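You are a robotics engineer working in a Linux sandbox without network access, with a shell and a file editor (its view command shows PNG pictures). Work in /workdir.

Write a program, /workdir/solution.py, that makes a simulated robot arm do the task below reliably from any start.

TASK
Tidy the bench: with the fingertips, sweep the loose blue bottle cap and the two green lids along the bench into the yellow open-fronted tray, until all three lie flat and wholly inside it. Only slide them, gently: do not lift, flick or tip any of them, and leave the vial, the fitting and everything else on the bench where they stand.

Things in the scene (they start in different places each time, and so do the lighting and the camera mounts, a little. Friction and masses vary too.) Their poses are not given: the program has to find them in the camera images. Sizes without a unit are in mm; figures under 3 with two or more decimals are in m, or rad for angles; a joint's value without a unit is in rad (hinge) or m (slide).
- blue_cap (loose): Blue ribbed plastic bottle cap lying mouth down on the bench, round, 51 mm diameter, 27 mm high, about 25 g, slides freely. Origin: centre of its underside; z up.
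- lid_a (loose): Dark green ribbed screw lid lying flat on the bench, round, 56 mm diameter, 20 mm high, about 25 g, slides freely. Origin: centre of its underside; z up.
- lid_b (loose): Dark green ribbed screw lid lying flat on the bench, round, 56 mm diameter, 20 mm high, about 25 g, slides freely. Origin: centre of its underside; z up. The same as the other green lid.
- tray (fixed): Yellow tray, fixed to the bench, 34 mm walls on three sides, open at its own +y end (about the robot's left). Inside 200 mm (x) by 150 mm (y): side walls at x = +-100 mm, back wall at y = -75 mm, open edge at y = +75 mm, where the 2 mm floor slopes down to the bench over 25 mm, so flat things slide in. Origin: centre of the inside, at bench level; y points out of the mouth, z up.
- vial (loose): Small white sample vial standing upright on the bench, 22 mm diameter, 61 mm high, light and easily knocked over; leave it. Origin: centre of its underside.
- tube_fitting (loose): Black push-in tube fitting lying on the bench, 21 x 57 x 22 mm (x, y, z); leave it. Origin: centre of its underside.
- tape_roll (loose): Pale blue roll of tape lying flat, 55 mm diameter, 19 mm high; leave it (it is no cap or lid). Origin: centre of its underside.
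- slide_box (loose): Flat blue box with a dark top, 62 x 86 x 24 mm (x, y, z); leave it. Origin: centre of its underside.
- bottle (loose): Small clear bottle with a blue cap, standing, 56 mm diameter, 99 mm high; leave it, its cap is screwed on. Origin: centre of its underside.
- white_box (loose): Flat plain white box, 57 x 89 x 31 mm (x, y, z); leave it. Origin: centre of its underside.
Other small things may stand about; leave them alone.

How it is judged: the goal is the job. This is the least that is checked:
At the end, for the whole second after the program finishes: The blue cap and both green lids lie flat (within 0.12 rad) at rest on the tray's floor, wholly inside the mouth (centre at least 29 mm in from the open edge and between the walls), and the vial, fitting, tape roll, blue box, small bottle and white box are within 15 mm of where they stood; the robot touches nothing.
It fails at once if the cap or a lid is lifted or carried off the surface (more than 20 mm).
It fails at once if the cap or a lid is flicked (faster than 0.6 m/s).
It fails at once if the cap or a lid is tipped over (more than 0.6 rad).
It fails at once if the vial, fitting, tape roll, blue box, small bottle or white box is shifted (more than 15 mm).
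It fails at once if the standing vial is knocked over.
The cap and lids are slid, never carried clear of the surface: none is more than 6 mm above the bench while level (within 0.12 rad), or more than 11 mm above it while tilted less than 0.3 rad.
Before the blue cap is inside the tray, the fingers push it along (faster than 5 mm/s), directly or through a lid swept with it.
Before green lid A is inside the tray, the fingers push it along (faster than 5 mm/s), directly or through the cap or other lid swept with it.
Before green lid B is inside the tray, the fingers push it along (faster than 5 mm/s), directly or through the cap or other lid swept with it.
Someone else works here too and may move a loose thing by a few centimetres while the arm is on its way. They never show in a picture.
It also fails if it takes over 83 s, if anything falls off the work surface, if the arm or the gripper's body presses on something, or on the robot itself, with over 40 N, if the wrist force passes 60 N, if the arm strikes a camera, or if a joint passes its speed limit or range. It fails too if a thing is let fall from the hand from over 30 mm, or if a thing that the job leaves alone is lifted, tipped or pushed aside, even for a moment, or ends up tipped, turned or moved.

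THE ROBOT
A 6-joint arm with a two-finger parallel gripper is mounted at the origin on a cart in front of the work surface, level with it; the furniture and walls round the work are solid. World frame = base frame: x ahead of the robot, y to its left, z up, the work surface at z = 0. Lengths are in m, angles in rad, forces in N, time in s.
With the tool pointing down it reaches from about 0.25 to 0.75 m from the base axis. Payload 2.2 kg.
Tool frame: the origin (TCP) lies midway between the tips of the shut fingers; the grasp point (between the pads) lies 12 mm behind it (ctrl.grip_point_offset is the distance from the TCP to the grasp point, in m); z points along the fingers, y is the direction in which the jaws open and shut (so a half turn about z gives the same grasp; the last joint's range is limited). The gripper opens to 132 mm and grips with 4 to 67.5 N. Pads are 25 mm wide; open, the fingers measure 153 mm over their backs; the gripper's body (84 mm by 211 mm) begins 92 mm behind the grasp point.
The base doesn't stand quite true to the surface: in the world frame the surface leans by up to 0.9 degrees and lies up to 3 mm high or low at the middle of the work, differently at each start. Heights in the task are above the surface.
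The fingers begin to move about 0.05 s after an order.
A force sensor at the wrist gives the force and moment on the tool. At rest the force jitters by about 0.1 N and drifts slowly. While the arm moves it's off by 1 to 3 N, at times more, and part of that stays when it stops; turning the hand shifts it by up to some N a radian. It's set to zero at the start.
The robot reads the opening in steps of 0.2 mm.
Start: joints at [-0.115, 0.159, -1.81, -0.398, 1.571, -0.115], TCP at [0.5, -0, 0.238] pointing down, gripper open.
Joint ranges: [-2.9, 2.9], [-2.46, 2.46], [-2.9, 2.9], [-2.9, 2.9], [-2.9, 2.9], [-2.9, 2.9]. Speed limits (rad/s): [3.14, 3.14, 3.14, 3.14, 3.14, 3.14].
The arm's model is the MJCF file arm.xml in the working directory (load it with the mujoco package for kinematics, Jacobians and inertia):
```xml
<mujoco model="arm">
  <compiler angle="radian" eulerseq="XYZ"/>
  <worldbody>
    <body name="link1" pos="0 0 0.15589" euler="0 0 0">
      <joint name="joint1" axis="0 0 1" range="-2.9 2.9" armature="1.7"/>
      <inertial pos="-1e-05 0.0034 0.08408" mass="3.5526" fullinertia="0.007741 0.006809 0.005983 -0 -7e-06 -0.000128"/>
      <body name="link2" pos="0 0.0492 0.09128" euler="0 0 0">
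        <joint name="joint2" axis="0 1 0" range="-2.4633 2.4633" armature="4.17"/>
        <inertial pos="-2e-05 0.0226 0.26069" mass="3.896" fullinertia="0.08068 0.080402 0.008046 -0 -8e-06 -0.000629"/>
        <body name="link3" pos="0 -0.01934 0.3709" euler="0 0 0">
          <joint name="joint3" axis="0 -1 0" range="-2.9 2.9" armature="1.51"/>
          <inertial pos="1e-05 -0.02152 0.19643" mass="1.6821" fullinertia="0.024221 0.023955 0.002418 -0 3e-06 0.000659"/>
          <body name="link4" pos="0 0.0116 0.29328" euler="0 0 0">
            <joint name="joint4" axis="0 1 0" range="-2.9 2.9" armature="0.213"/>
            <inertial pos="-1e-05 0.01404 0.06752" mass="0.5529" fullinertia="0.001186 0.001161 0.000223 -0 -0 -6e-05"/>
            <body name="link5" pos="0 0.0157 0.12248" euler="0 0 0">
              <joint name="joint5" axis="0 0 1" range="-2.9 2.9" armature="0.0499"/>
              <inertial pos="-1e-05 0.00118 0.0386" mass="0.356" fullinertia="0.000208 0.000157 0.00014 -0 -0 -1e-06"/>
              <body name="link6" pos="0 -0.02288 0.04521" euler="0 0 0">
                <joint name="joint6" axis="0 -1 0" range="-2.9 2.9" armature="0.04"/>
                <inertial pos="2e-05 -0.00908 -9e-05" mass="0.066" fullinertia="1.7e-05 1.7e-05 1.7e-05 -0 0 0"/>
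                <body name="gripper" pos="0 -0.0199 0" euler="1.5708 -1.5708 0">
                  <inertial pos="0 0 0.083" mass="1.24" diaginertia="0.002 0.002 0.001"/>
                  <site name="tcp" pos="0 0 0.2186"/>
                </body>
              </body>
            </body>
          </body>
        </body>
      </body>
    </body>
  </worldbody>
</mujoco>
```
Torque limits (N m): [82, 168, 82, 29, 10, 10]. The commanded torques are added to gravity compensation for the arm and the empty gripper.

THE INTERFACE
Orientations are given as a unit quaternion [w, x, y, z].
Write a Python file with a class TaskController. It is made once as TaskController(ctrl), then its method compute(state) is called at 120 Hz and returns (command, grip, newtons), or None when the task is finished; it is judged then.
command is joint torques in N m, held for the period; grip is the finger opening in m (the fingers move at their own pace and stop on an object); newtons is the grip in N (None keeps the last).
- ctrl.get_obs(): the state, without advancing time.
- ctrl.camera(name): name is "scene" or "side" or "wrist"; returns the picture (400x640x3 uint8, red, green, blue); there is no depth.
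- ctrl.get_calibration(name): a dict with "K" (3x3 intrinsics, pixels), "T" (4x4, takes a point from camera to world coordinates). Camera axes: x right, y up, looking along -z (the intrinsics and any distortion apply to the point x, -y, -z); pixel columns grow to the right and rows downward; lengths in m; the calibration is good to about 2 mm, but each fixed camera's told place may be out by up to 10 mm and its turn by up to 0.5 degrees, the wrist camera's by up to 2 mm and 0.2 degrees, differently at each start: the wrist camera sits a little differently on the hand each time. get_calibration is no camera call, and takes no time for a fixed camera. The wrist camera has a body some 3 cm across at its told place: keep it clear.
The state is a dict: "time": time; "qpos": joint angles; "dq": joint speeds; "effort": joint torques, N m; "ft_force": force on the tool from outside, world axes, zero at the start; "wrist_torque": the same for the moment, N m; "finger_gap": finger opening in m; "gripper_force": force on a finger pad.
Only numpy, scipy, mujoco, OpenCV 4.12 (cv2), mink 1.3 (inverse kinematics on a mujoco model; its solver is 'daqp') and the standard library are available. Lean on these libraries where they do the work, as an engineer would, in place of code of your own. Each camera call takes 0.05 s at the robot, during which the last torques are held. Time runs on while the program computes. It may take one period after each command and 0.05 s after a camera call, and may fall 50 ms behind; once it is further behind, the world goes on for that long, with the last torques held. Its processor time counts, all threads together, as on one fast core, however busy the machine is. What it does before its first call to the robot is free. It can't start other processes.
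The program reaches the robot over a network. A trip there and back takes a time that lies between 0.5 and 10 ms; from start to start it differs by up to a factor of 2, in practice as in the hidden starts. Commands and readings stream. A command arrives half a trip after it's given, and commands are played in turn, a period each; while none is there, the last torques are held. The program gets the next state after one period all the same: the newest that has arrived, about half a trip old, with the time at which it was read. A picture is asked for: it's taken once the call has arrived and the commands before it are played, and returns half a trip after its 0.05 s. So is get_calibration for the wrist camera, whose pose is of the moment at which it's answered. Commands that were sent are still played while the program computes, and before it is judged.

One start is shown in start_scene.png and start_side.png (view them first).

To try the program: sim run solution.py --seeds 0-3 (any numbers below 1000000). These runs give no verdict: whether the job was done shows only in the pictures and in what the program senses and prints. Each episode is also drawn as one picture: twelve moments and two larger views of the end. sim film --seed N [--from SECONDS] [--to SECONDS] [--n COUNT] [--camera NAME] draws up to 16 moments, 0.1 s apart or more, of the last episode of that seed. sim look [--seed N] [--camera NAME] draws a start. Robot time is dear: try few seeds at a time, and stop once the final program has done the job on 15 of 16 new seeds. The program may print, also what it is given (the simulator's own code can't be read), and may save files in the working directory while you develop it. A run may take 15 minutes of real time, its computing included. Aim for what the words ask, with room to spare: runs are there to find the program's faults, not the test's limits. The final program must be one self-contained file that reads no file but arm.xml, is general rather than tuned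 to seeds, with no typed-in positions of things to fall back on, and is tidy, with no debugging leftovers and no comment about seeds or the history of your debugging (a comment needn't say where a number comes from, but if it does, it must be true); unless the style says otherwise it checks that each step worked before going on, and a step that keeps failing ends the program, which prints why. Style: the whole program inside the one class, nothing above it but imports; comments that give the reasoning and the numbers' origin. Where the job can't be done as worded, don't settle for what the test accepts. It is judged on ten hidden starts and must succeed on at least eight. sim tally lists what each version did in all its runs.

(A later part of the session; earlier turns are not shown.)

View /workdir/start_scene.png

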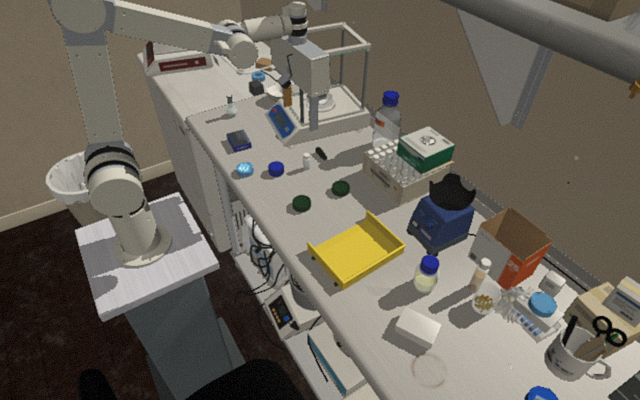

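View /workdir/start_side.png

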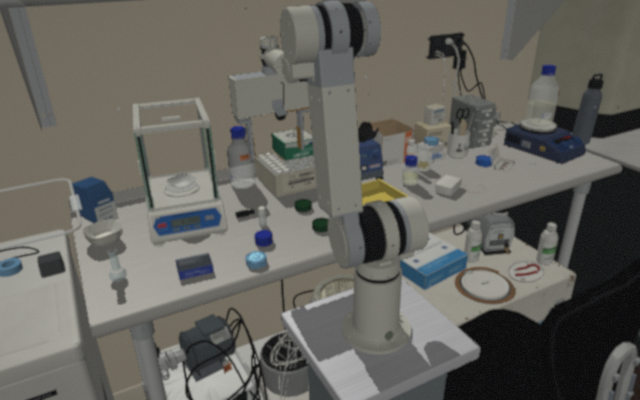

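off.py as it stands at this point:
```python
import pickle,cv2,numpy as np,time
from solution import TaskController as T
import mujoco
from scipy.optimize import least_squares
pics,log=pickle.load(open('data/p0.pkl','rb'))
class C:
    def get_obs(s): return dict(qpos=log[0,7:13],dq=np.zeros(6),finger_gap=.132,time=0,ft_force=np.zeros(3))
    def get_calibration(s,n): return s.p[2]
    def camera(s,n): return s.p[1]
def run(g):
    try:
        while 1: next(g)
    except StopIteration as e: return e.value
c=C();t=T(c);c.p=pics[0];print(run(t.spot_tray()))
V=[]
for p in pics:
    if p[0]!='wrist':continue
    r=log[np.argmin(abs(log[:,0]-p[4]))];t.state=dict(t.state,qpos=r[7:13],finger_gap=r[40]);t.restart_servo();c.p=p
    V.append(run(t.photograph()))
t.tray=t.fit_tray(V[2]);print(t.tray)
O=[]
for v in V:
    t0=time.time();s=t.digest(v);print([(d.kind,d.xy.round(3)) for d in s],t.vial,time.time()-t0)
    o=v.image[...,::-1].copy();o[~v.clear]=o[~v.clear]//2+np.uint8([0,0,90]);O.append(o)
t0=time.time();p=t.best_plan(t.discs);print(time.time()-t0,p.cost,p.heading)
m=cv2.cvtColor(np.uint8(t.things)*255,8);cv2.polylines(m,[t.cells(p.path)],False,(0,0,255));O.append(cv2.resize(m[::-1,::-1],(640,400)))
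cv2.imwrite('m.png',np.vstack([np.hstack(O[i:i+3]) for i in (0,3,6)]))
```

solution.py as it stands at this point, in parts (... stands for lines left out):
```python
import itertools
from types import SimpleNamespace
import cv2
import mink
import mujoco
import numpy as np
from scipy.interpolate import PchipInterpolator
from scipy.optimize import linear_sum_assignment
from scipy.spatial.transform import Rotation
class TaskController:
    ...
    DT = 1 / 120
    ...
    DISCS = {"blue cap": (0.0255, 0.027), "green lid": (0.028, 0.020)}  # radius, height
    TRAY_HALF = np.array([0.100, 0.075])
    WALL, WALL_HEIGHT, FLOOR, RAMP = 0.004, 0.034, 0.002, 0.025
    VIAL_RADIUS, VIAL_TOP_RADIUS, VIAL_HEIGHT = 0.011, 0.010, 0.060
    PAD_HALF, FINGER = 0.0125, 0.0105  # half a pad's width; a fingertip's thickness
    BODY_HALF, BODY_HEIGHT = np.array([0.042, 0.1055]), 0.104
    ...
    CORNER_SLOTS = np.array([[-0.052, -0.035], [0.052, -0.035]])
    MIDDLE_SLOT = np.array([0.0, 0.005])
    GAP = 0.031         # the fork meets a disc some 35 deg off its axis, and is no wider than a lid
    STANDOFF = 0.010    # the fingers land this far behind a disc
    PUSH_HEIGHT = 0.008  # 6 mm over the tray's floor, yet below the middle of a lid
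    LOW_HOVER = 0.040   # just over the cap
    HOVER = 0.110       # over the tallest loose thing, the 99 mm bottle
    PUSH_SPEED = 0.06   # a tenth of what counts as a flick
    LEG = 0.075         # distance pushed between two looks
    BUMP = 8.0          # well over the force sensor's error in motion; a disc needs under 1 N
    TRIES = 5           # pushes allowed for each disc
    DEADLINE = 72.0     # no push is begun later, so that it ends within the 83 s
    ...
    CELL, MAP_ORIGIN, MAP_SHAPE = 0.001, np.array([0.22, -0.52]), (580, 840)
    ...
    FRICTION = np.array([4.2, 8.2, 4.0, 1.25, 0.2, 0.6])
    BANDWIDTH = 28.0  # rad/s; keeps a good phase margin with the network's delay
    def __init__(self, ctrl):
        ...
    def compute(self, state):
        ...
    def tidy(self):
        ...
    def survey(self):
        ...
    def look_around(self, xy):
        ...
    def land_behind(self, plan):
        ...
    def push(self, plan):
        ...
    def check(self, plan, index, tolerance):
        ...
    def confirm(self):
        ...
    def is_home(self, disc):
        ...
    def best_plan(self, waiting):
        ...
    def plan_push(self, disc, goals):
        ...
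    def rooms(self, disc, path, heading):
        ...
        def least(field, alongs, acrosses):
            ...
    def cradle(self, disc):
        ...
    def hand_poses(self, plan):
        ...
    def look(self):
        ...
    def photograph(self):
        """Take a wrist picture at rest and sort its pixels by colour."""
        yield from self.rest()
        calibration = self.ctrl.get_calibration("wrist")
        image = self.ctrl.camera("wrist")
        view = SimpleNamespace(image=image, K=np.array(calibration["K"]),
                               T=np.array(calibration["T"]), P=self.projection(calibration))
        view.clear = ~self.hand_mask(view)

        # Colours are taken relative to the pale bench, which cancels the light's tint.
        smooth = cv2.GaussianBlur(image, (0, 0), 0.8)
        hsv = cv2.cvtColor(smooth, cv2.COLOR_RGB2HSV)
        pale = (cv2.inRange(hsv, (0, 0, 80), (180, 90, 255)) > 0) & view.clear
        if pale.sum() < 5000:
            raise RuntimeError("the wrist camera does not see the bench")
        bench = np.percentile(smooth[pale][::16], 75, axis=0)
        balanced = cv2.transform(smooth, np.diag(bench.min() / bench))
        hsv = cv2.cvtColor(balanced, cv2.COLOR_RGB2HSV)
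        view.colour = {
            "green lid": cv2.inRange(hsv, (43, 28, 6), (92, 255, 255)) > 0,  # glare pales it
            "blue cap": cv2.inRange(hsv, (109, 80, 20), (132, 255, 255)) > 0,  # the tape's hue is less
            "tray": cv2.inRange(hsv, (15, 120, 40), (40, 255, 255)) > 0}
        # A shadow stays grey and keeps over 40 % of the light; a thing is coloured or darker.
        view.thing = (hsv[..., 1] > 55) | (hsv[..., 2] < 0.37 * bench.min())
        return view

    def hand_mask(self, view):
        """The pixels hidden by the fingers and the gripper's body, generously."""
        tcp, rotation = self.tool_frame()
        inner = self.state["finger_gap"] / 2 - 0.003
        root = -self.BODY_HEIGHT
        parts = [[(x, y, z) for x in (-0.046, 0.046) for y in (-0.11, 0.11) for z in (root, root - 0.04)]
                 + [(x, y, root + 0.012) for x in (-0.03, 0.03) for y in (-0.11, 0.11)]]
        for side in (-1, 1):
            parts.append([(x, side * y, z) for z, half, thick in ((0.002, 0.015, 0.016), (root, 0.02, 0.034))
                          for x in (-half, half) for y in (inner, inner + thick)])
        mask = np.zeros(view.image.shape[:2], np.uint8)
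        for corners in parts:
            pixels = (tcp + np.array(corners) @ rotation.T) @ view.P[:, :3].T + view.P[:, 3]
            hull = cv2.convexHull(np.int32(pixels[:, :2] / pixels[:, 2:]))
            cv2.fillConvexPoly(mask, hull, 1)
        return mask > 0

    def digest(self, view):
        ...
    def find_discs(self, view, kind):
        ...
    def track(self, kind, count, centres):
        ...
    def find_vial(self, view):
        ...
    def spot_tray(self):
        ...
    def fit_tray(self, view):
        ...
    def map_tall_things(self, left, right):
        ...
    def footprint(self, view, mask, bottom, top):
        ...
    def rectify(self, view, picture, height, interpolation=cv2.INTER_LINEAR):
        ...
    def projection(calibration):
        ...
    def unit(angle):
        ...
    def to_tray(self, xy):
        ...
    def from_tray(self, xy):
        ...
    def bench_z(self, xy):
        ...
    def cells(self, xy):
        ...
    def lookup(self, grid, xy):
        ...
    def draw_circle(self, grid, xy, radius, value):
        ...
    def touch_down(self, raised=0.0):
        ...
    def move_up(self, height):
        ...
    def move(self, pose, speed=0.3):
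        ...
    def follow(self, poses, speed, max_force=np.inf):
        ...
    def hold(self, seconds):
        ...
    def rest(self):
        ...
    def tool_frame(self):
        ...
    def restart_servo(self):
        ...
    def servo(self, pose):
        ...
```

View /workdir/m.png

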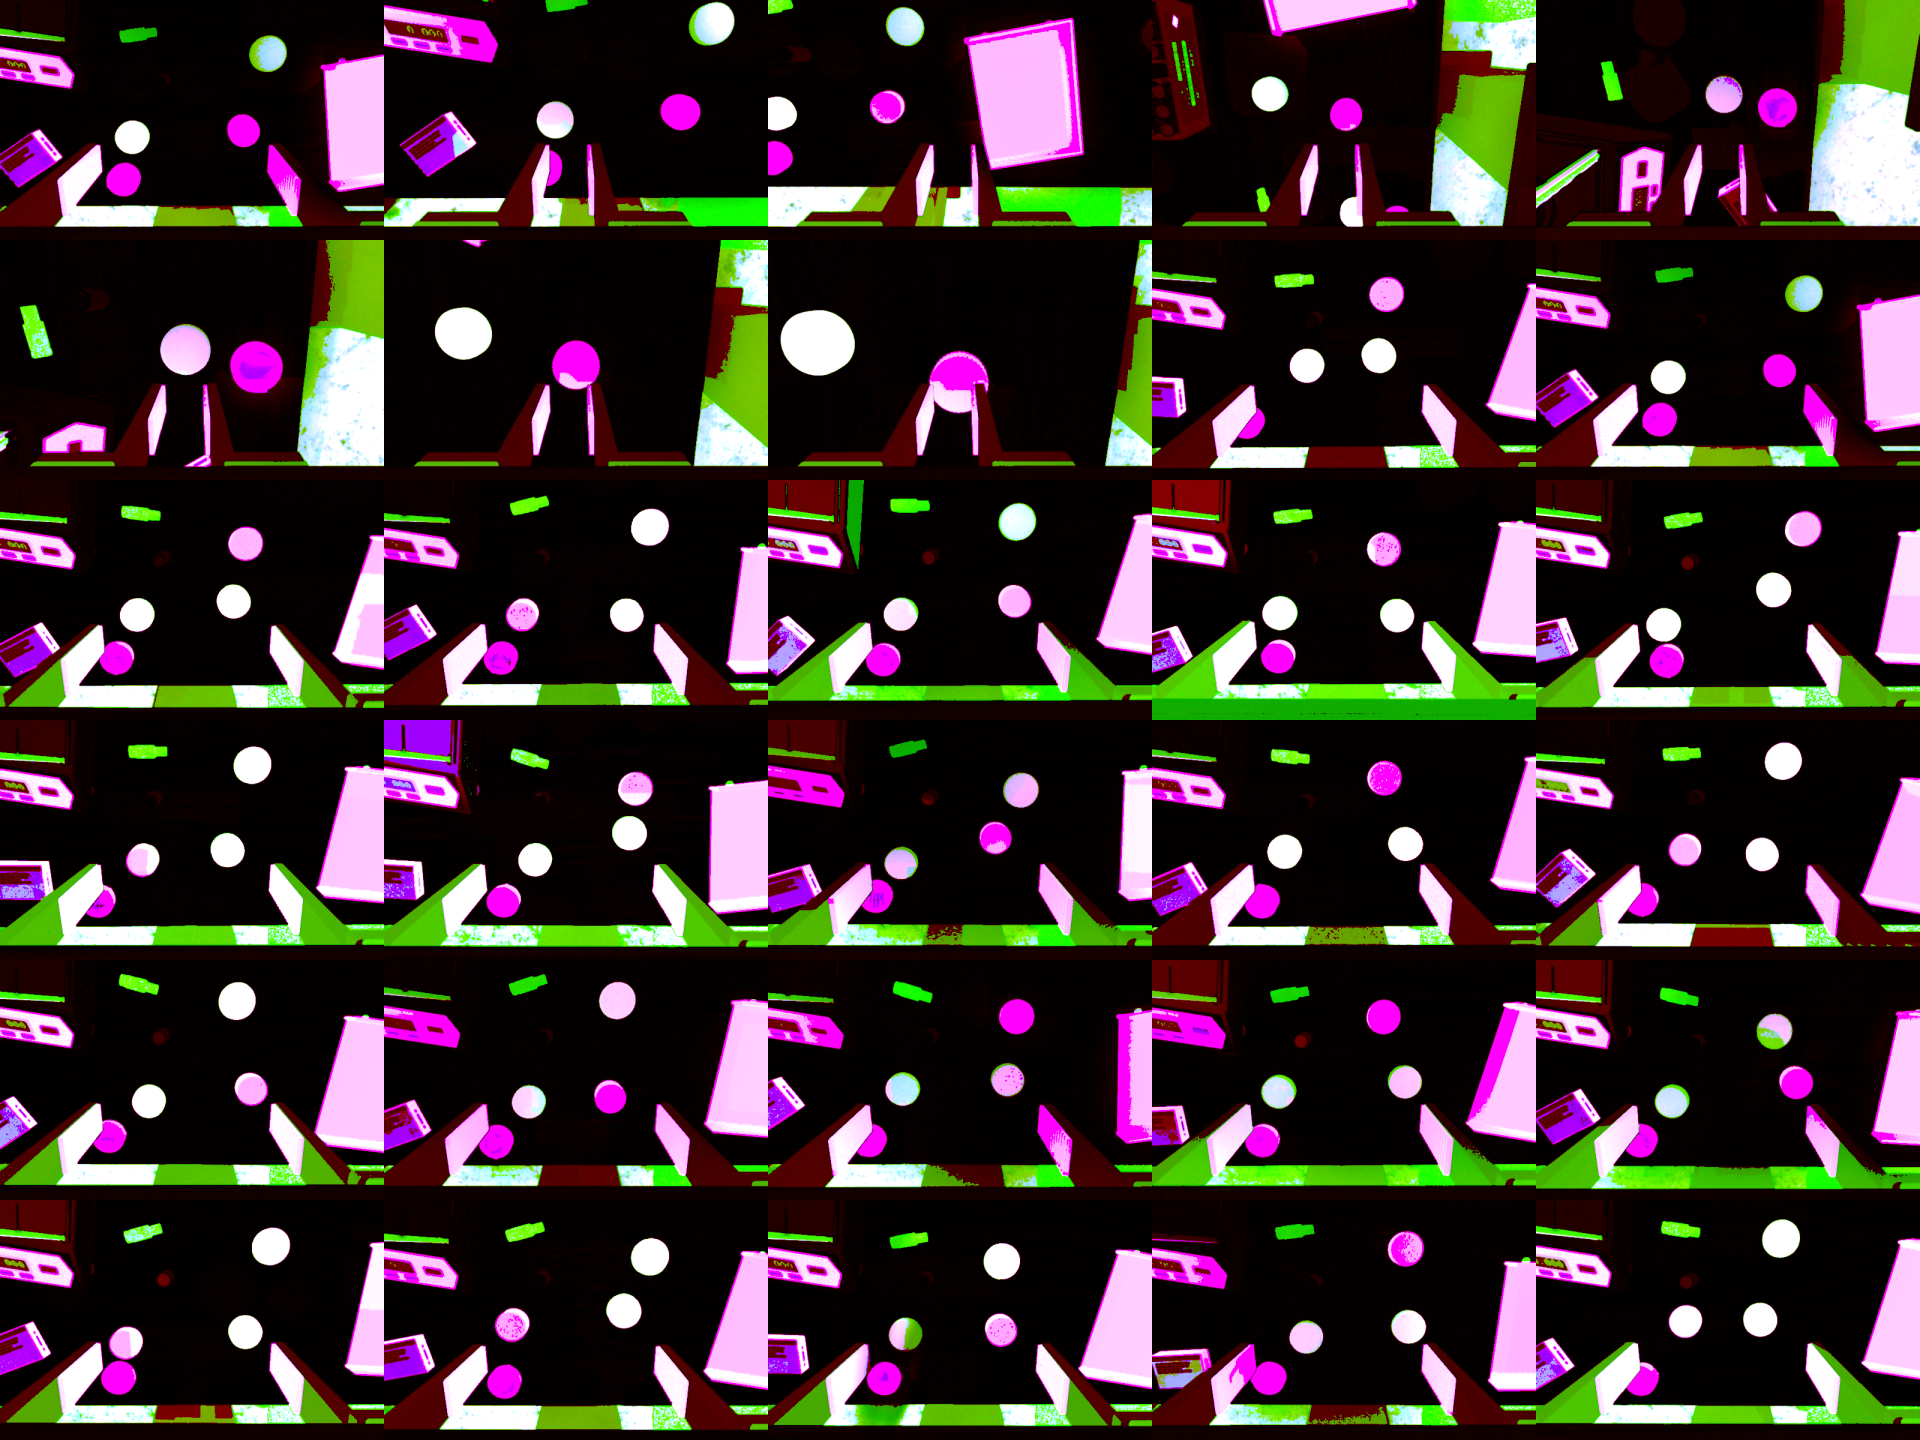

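```bash
cd /workdir; sed -i 's/^t.tray=t.fit_tray/v=V[2];cv2.imwrite("w.png",np.hstack([v.image[...,::-1],np.dstack([v.clear,v.colour["tray"],v.thing]).astype(np.uint8)*255]))\n&/' off.py; python off.py 2>&1 | tail -1
```

View /workdir/w.png

```text
RuntimeError: the yellow patch measures [195. 157.] mm: not the tray
```

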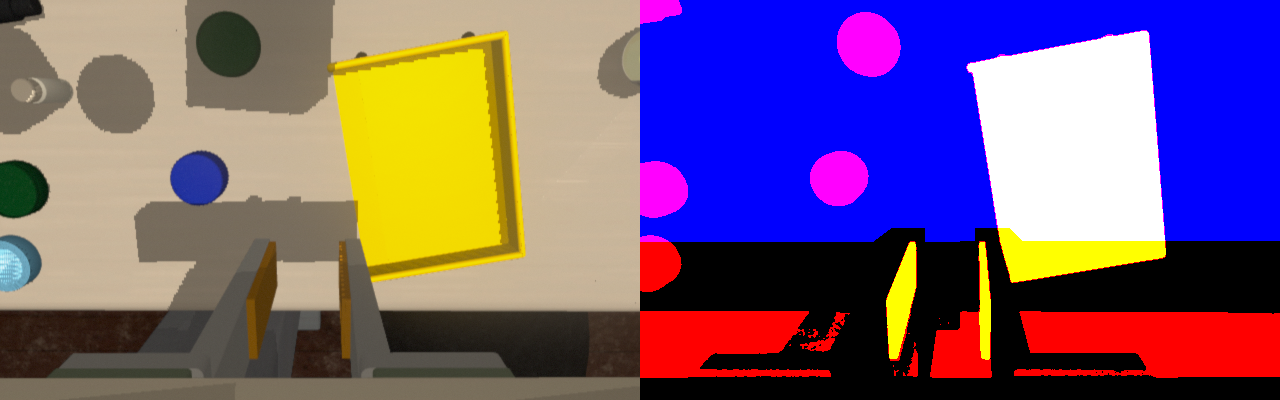

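```bash
cd /workdir; python - <<'E'
s=open('solution.py').read()
a=s.index("        parts = [[(x, y, z) for x in (-0.046"); b=s.index("        for side in (-1, 1):")
s=s[:a]+"        parts = [[(x, y, root) for x in (-0.042, 0.019) for y in (-0.11, 0.11)]]\n"+s[b:]
open('solution.py','w').write(s)
E
python off.py
```

View /workdir/m.png

```text
[ 0.4790464 -0.3049386]
namespace(xy=array([ 0.47017107, -0.30074554]), axes=array([[ 0.98287222,  0.18428838],
       [-0.18428838,  0.98287222]]), heading=np.float64(-1.3854485338371736))
[('blue cap', array([ 0.453, -0.084])), ('green lid', array([0.441, 0.102])), ('green lid', array([ 0.576, -0.118]))] [0.537 0.045] 0.1161506175994873
[('blue cap', array([ 0.454, -0.085])), ('green lid', array([ 0.576, -0.117])), ('green lid', array([0.441, 0.101]))] [0.536 0.048] 0.08738183975219727
[('blue cap', array([ 0.454, -0.082])), ('green lid', array([ 0.576, -0.117])), ('green lid', array([0.442, 0.103]))] [0.536 0.045] 0.0911872386932373
[('blue cap', array([ 0.458, -0.083])), ('green lid', array([ 0.579, -0.118]))] [0.536 0.045] 0.09847307205200195
[('green lid', array([0.445, 0.101]))] [0.538 0.045] 0.08700227737426758
[('green lid', array([0.445, 0.101]))] [0.537 0.045] 0.08385777473449707
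[('blue cap', array([ 0.457, -0.083])), ('green lid', array([ 0.579, -0.117]))] [0.537 0.045] 0.09270238876342773
[('blue cap', array([ 0.457, -0.082])), ('green lid', array([ 0.579, -0.117]))] [0.537 0.045] 0.08380579948425293
0.2016758918762207 0.3173741417041913 [-1.38544853 -1.38049282 -1.37549926 -1.37046594 -1.36539098 -1.36027245
 -1.35510843 -1.34989697 -1.3446361  -1.33932386 -1.33395823 -1.32853721
 -1.32305873 -1.31752073 -1.31192111 -1.30625775 -1.30052848 -1.29473111
 -1.28886342 -1.28292315 -1.27690802 -1.27081567 -1.26464375 -1.25838984
 -1.25205148 -1.24562619 -1.23911141 -1.23250456 -1.22580301 -1.21900407
 -1.21210502 -1.20510307 -1.19799541 -1.19077914 -1.18345134 -1.17600902]
```

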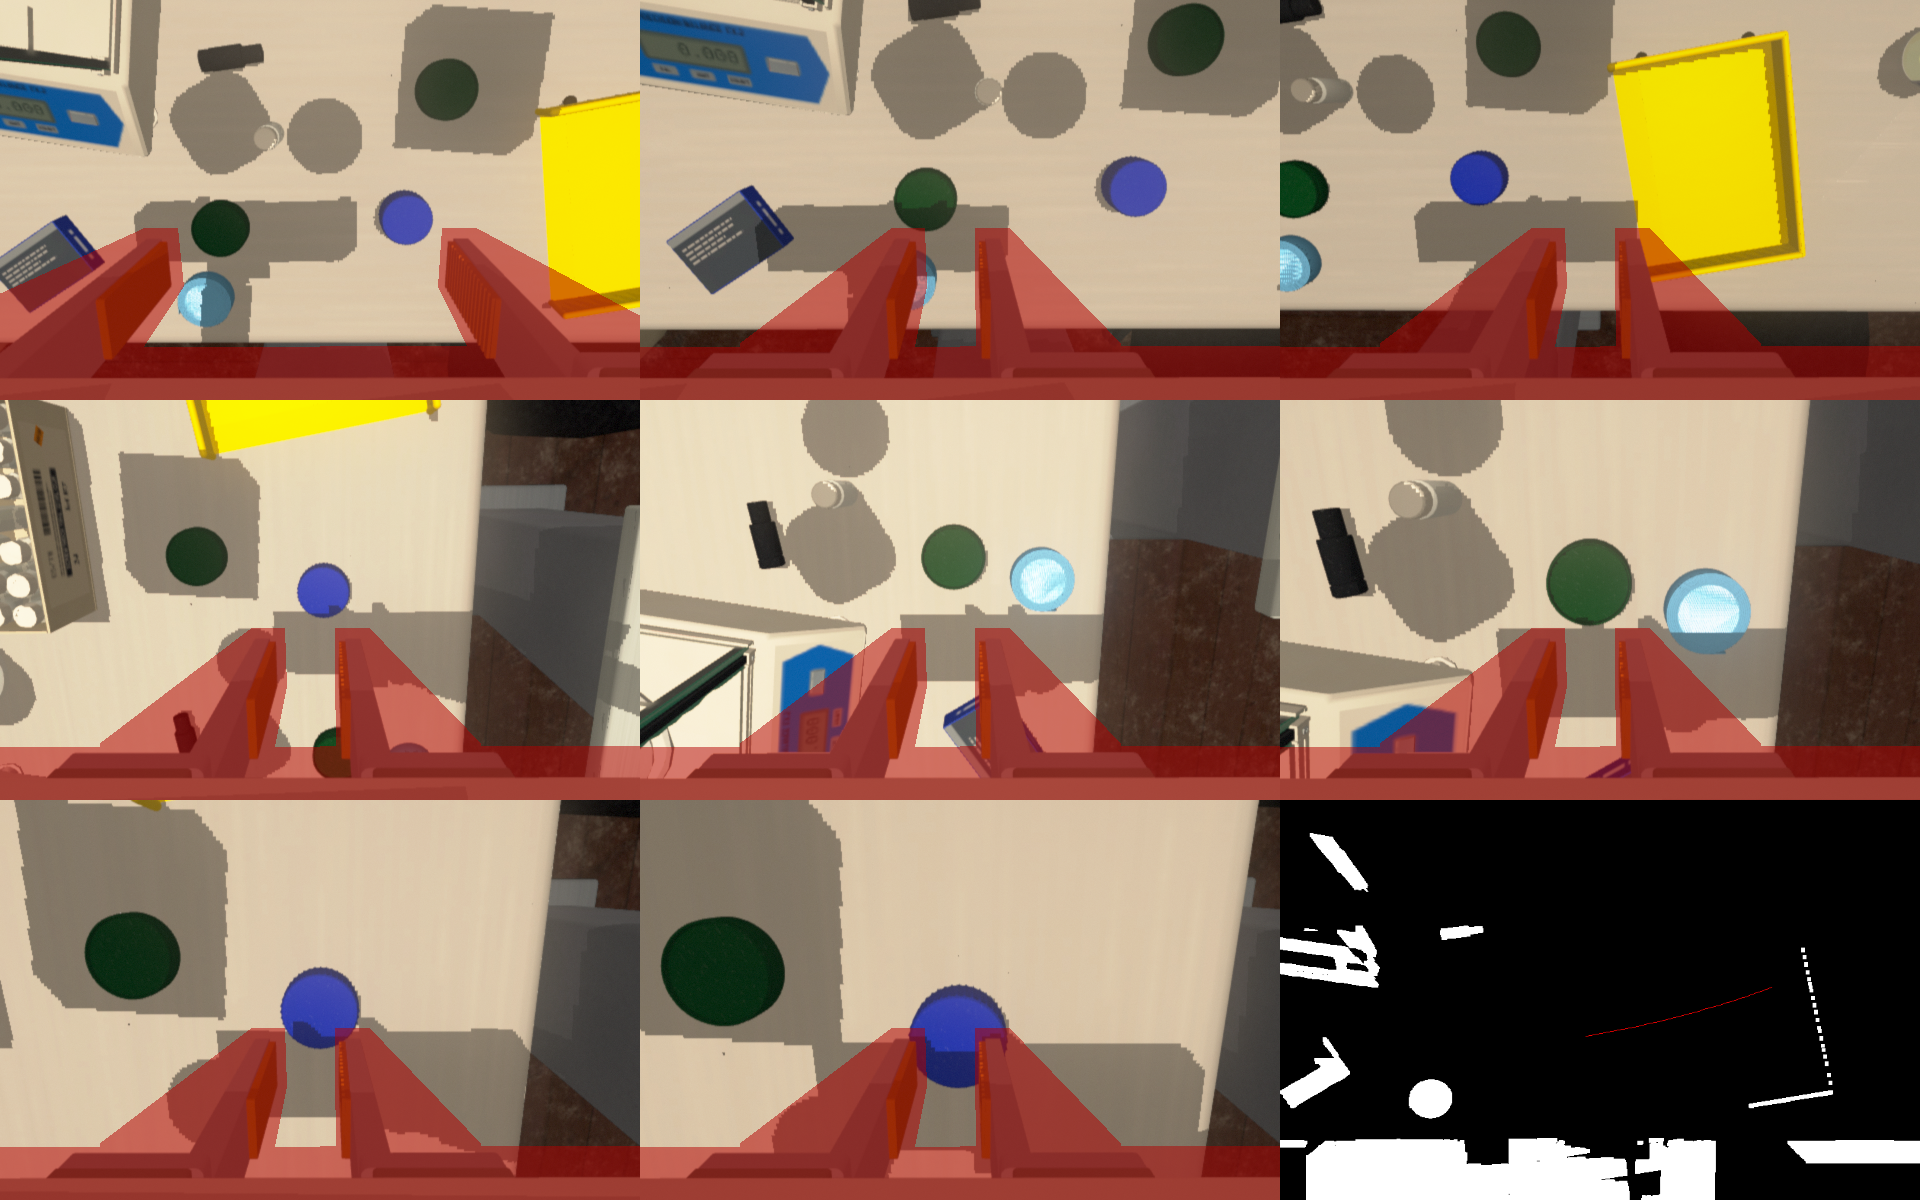

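```bash
cd /workdir; sed -i 's/((0.002, 0.015, 0.016), (root, 0.02, 0.034))/((0.002, 0.014, 0.016), (root, 0.014, 0.021))/; s/hsv\[..., 1\] > 55/hsv[..., 1] > 38/' solution.py; cat > go.sh <<'E'
cat solution.py dbg.txt > dev.py; sim run dev.py --seeds $1
E
sh go.sh 1
```

```text
seed 1: ran (35.93 s, 0.45 s of it while the program computed)
  peaks (forces smoothed over 0.04 s; joint_speed as a share of its limit): {'wrist_N': 11.35, 'joint_speed': 0.5}
  printed:
    t=7.1 blue cap [ 0.454 -0.084] hd [-80. -68.] room d/f/b 14 25 999
    t=20.1 green lid [ 0.579 -0.117] hd [-140. -104.] room d/f/b 12 25 999
      t=21.9 VIAL moved [ 0.747 -0.203] [ 0.75  -0.162]
    green lid, try 1: it is 11 mm from where it was expected
    t=31.0 green lid [ 0.472 -0.226] hd [-120. -104.] room d/f/b 12 32 999
    green lid, try 2: it is not in sight
    t=32.0 green lid [ 0.472 -0.226] hd [-120. -104.] room d/f/b 12 32 999
    green lid, try 3: it is not in sight
    t=32.9 green lid [ 0.472 -0.226] hd [-120. -104.] room d/f/b 12 32 999
    green lid, try 4: it is not in sight
    t=33.7 green lid [ 0.472 -0.226] hd [-120. -104.] room d/f/b 12 32 999
    green lid, try 5: it is not in sight
    Stopped at 34.6 s: the green lid is not in the tray after 5 tries
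    errs [[3.0, 3.0, 3.0, 4.5, 4.4, 5.2, 4.7], [2.0, 2.0, 2.0, 4.4, 11.2], [0.0], [0.0], [0.0], [0.0]]
    touch mm [ 0.5  0.6 -1.5] res [ 0.   0.1 -0.2]
    dump 1
seed 1 drawn, picture: /workdir/pics/film_3_1.png
1 run
```

```bash
cd /workdir; cat > sh.py <<'E'
import pickle,sys,cv2,numpy as np
D=pickle.load(open(f'data/r{sys.argv[1]}.pkl','rb'));V=D['V']
if len(sys.argv)>2: V=[V[int(i)] for i in sys.argv[2:]]
O=[]
for k,v in enumerate(V):
    o=v.image[...,::-1].copy()
    def pr(p): h=np.c_[p,np.ones(len(p))]@v.P.T; return np.int32(h[:,:2]/h[:,2:]*16)
    a=np.linspace(0,6.283,40)
    for kind,xy in getattr(v,'discs',[]):
        r,h=(.028,.02) if 'lid' in kind else (.0255,.027)
        cv2.polylines(o,[pr(np.c_[xy+r*np.c_[np.cos(a),np.sin(a)],a*0+h+v.plane@[*xy,1]])],True,(0,0,255),1,cv2.LINE_AA,4)
    if getattr(v,'vial',None) is not None: cv2.polylines(o,[pr(np.c_[v.vial+.014*np.c_[np.cos(a),np.sin(a)],a*0+.06])],True,(255,0,255),1,cv2.LINE_AA,4)
    cv2.putText(o,f'{k} t={v.t:.1f}',(5,392),0,.8,(255,255,255),2)
    O.append(cv2.resize(o,None,fx=.6,fy=.6,interpolation=cv2.INTER_AREA) if len(V)>9 else o)
n=5 if len(V)>9 else min(3,len(V))
while len(O)%n:O.append(O[0]*0)
cv2.imwrite('m.png',np.vstack([np.hstack(O[i:i+n]) for i in range(0,len(O),n)]))
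E
python sh.py 1
```

View /workdir/m.png

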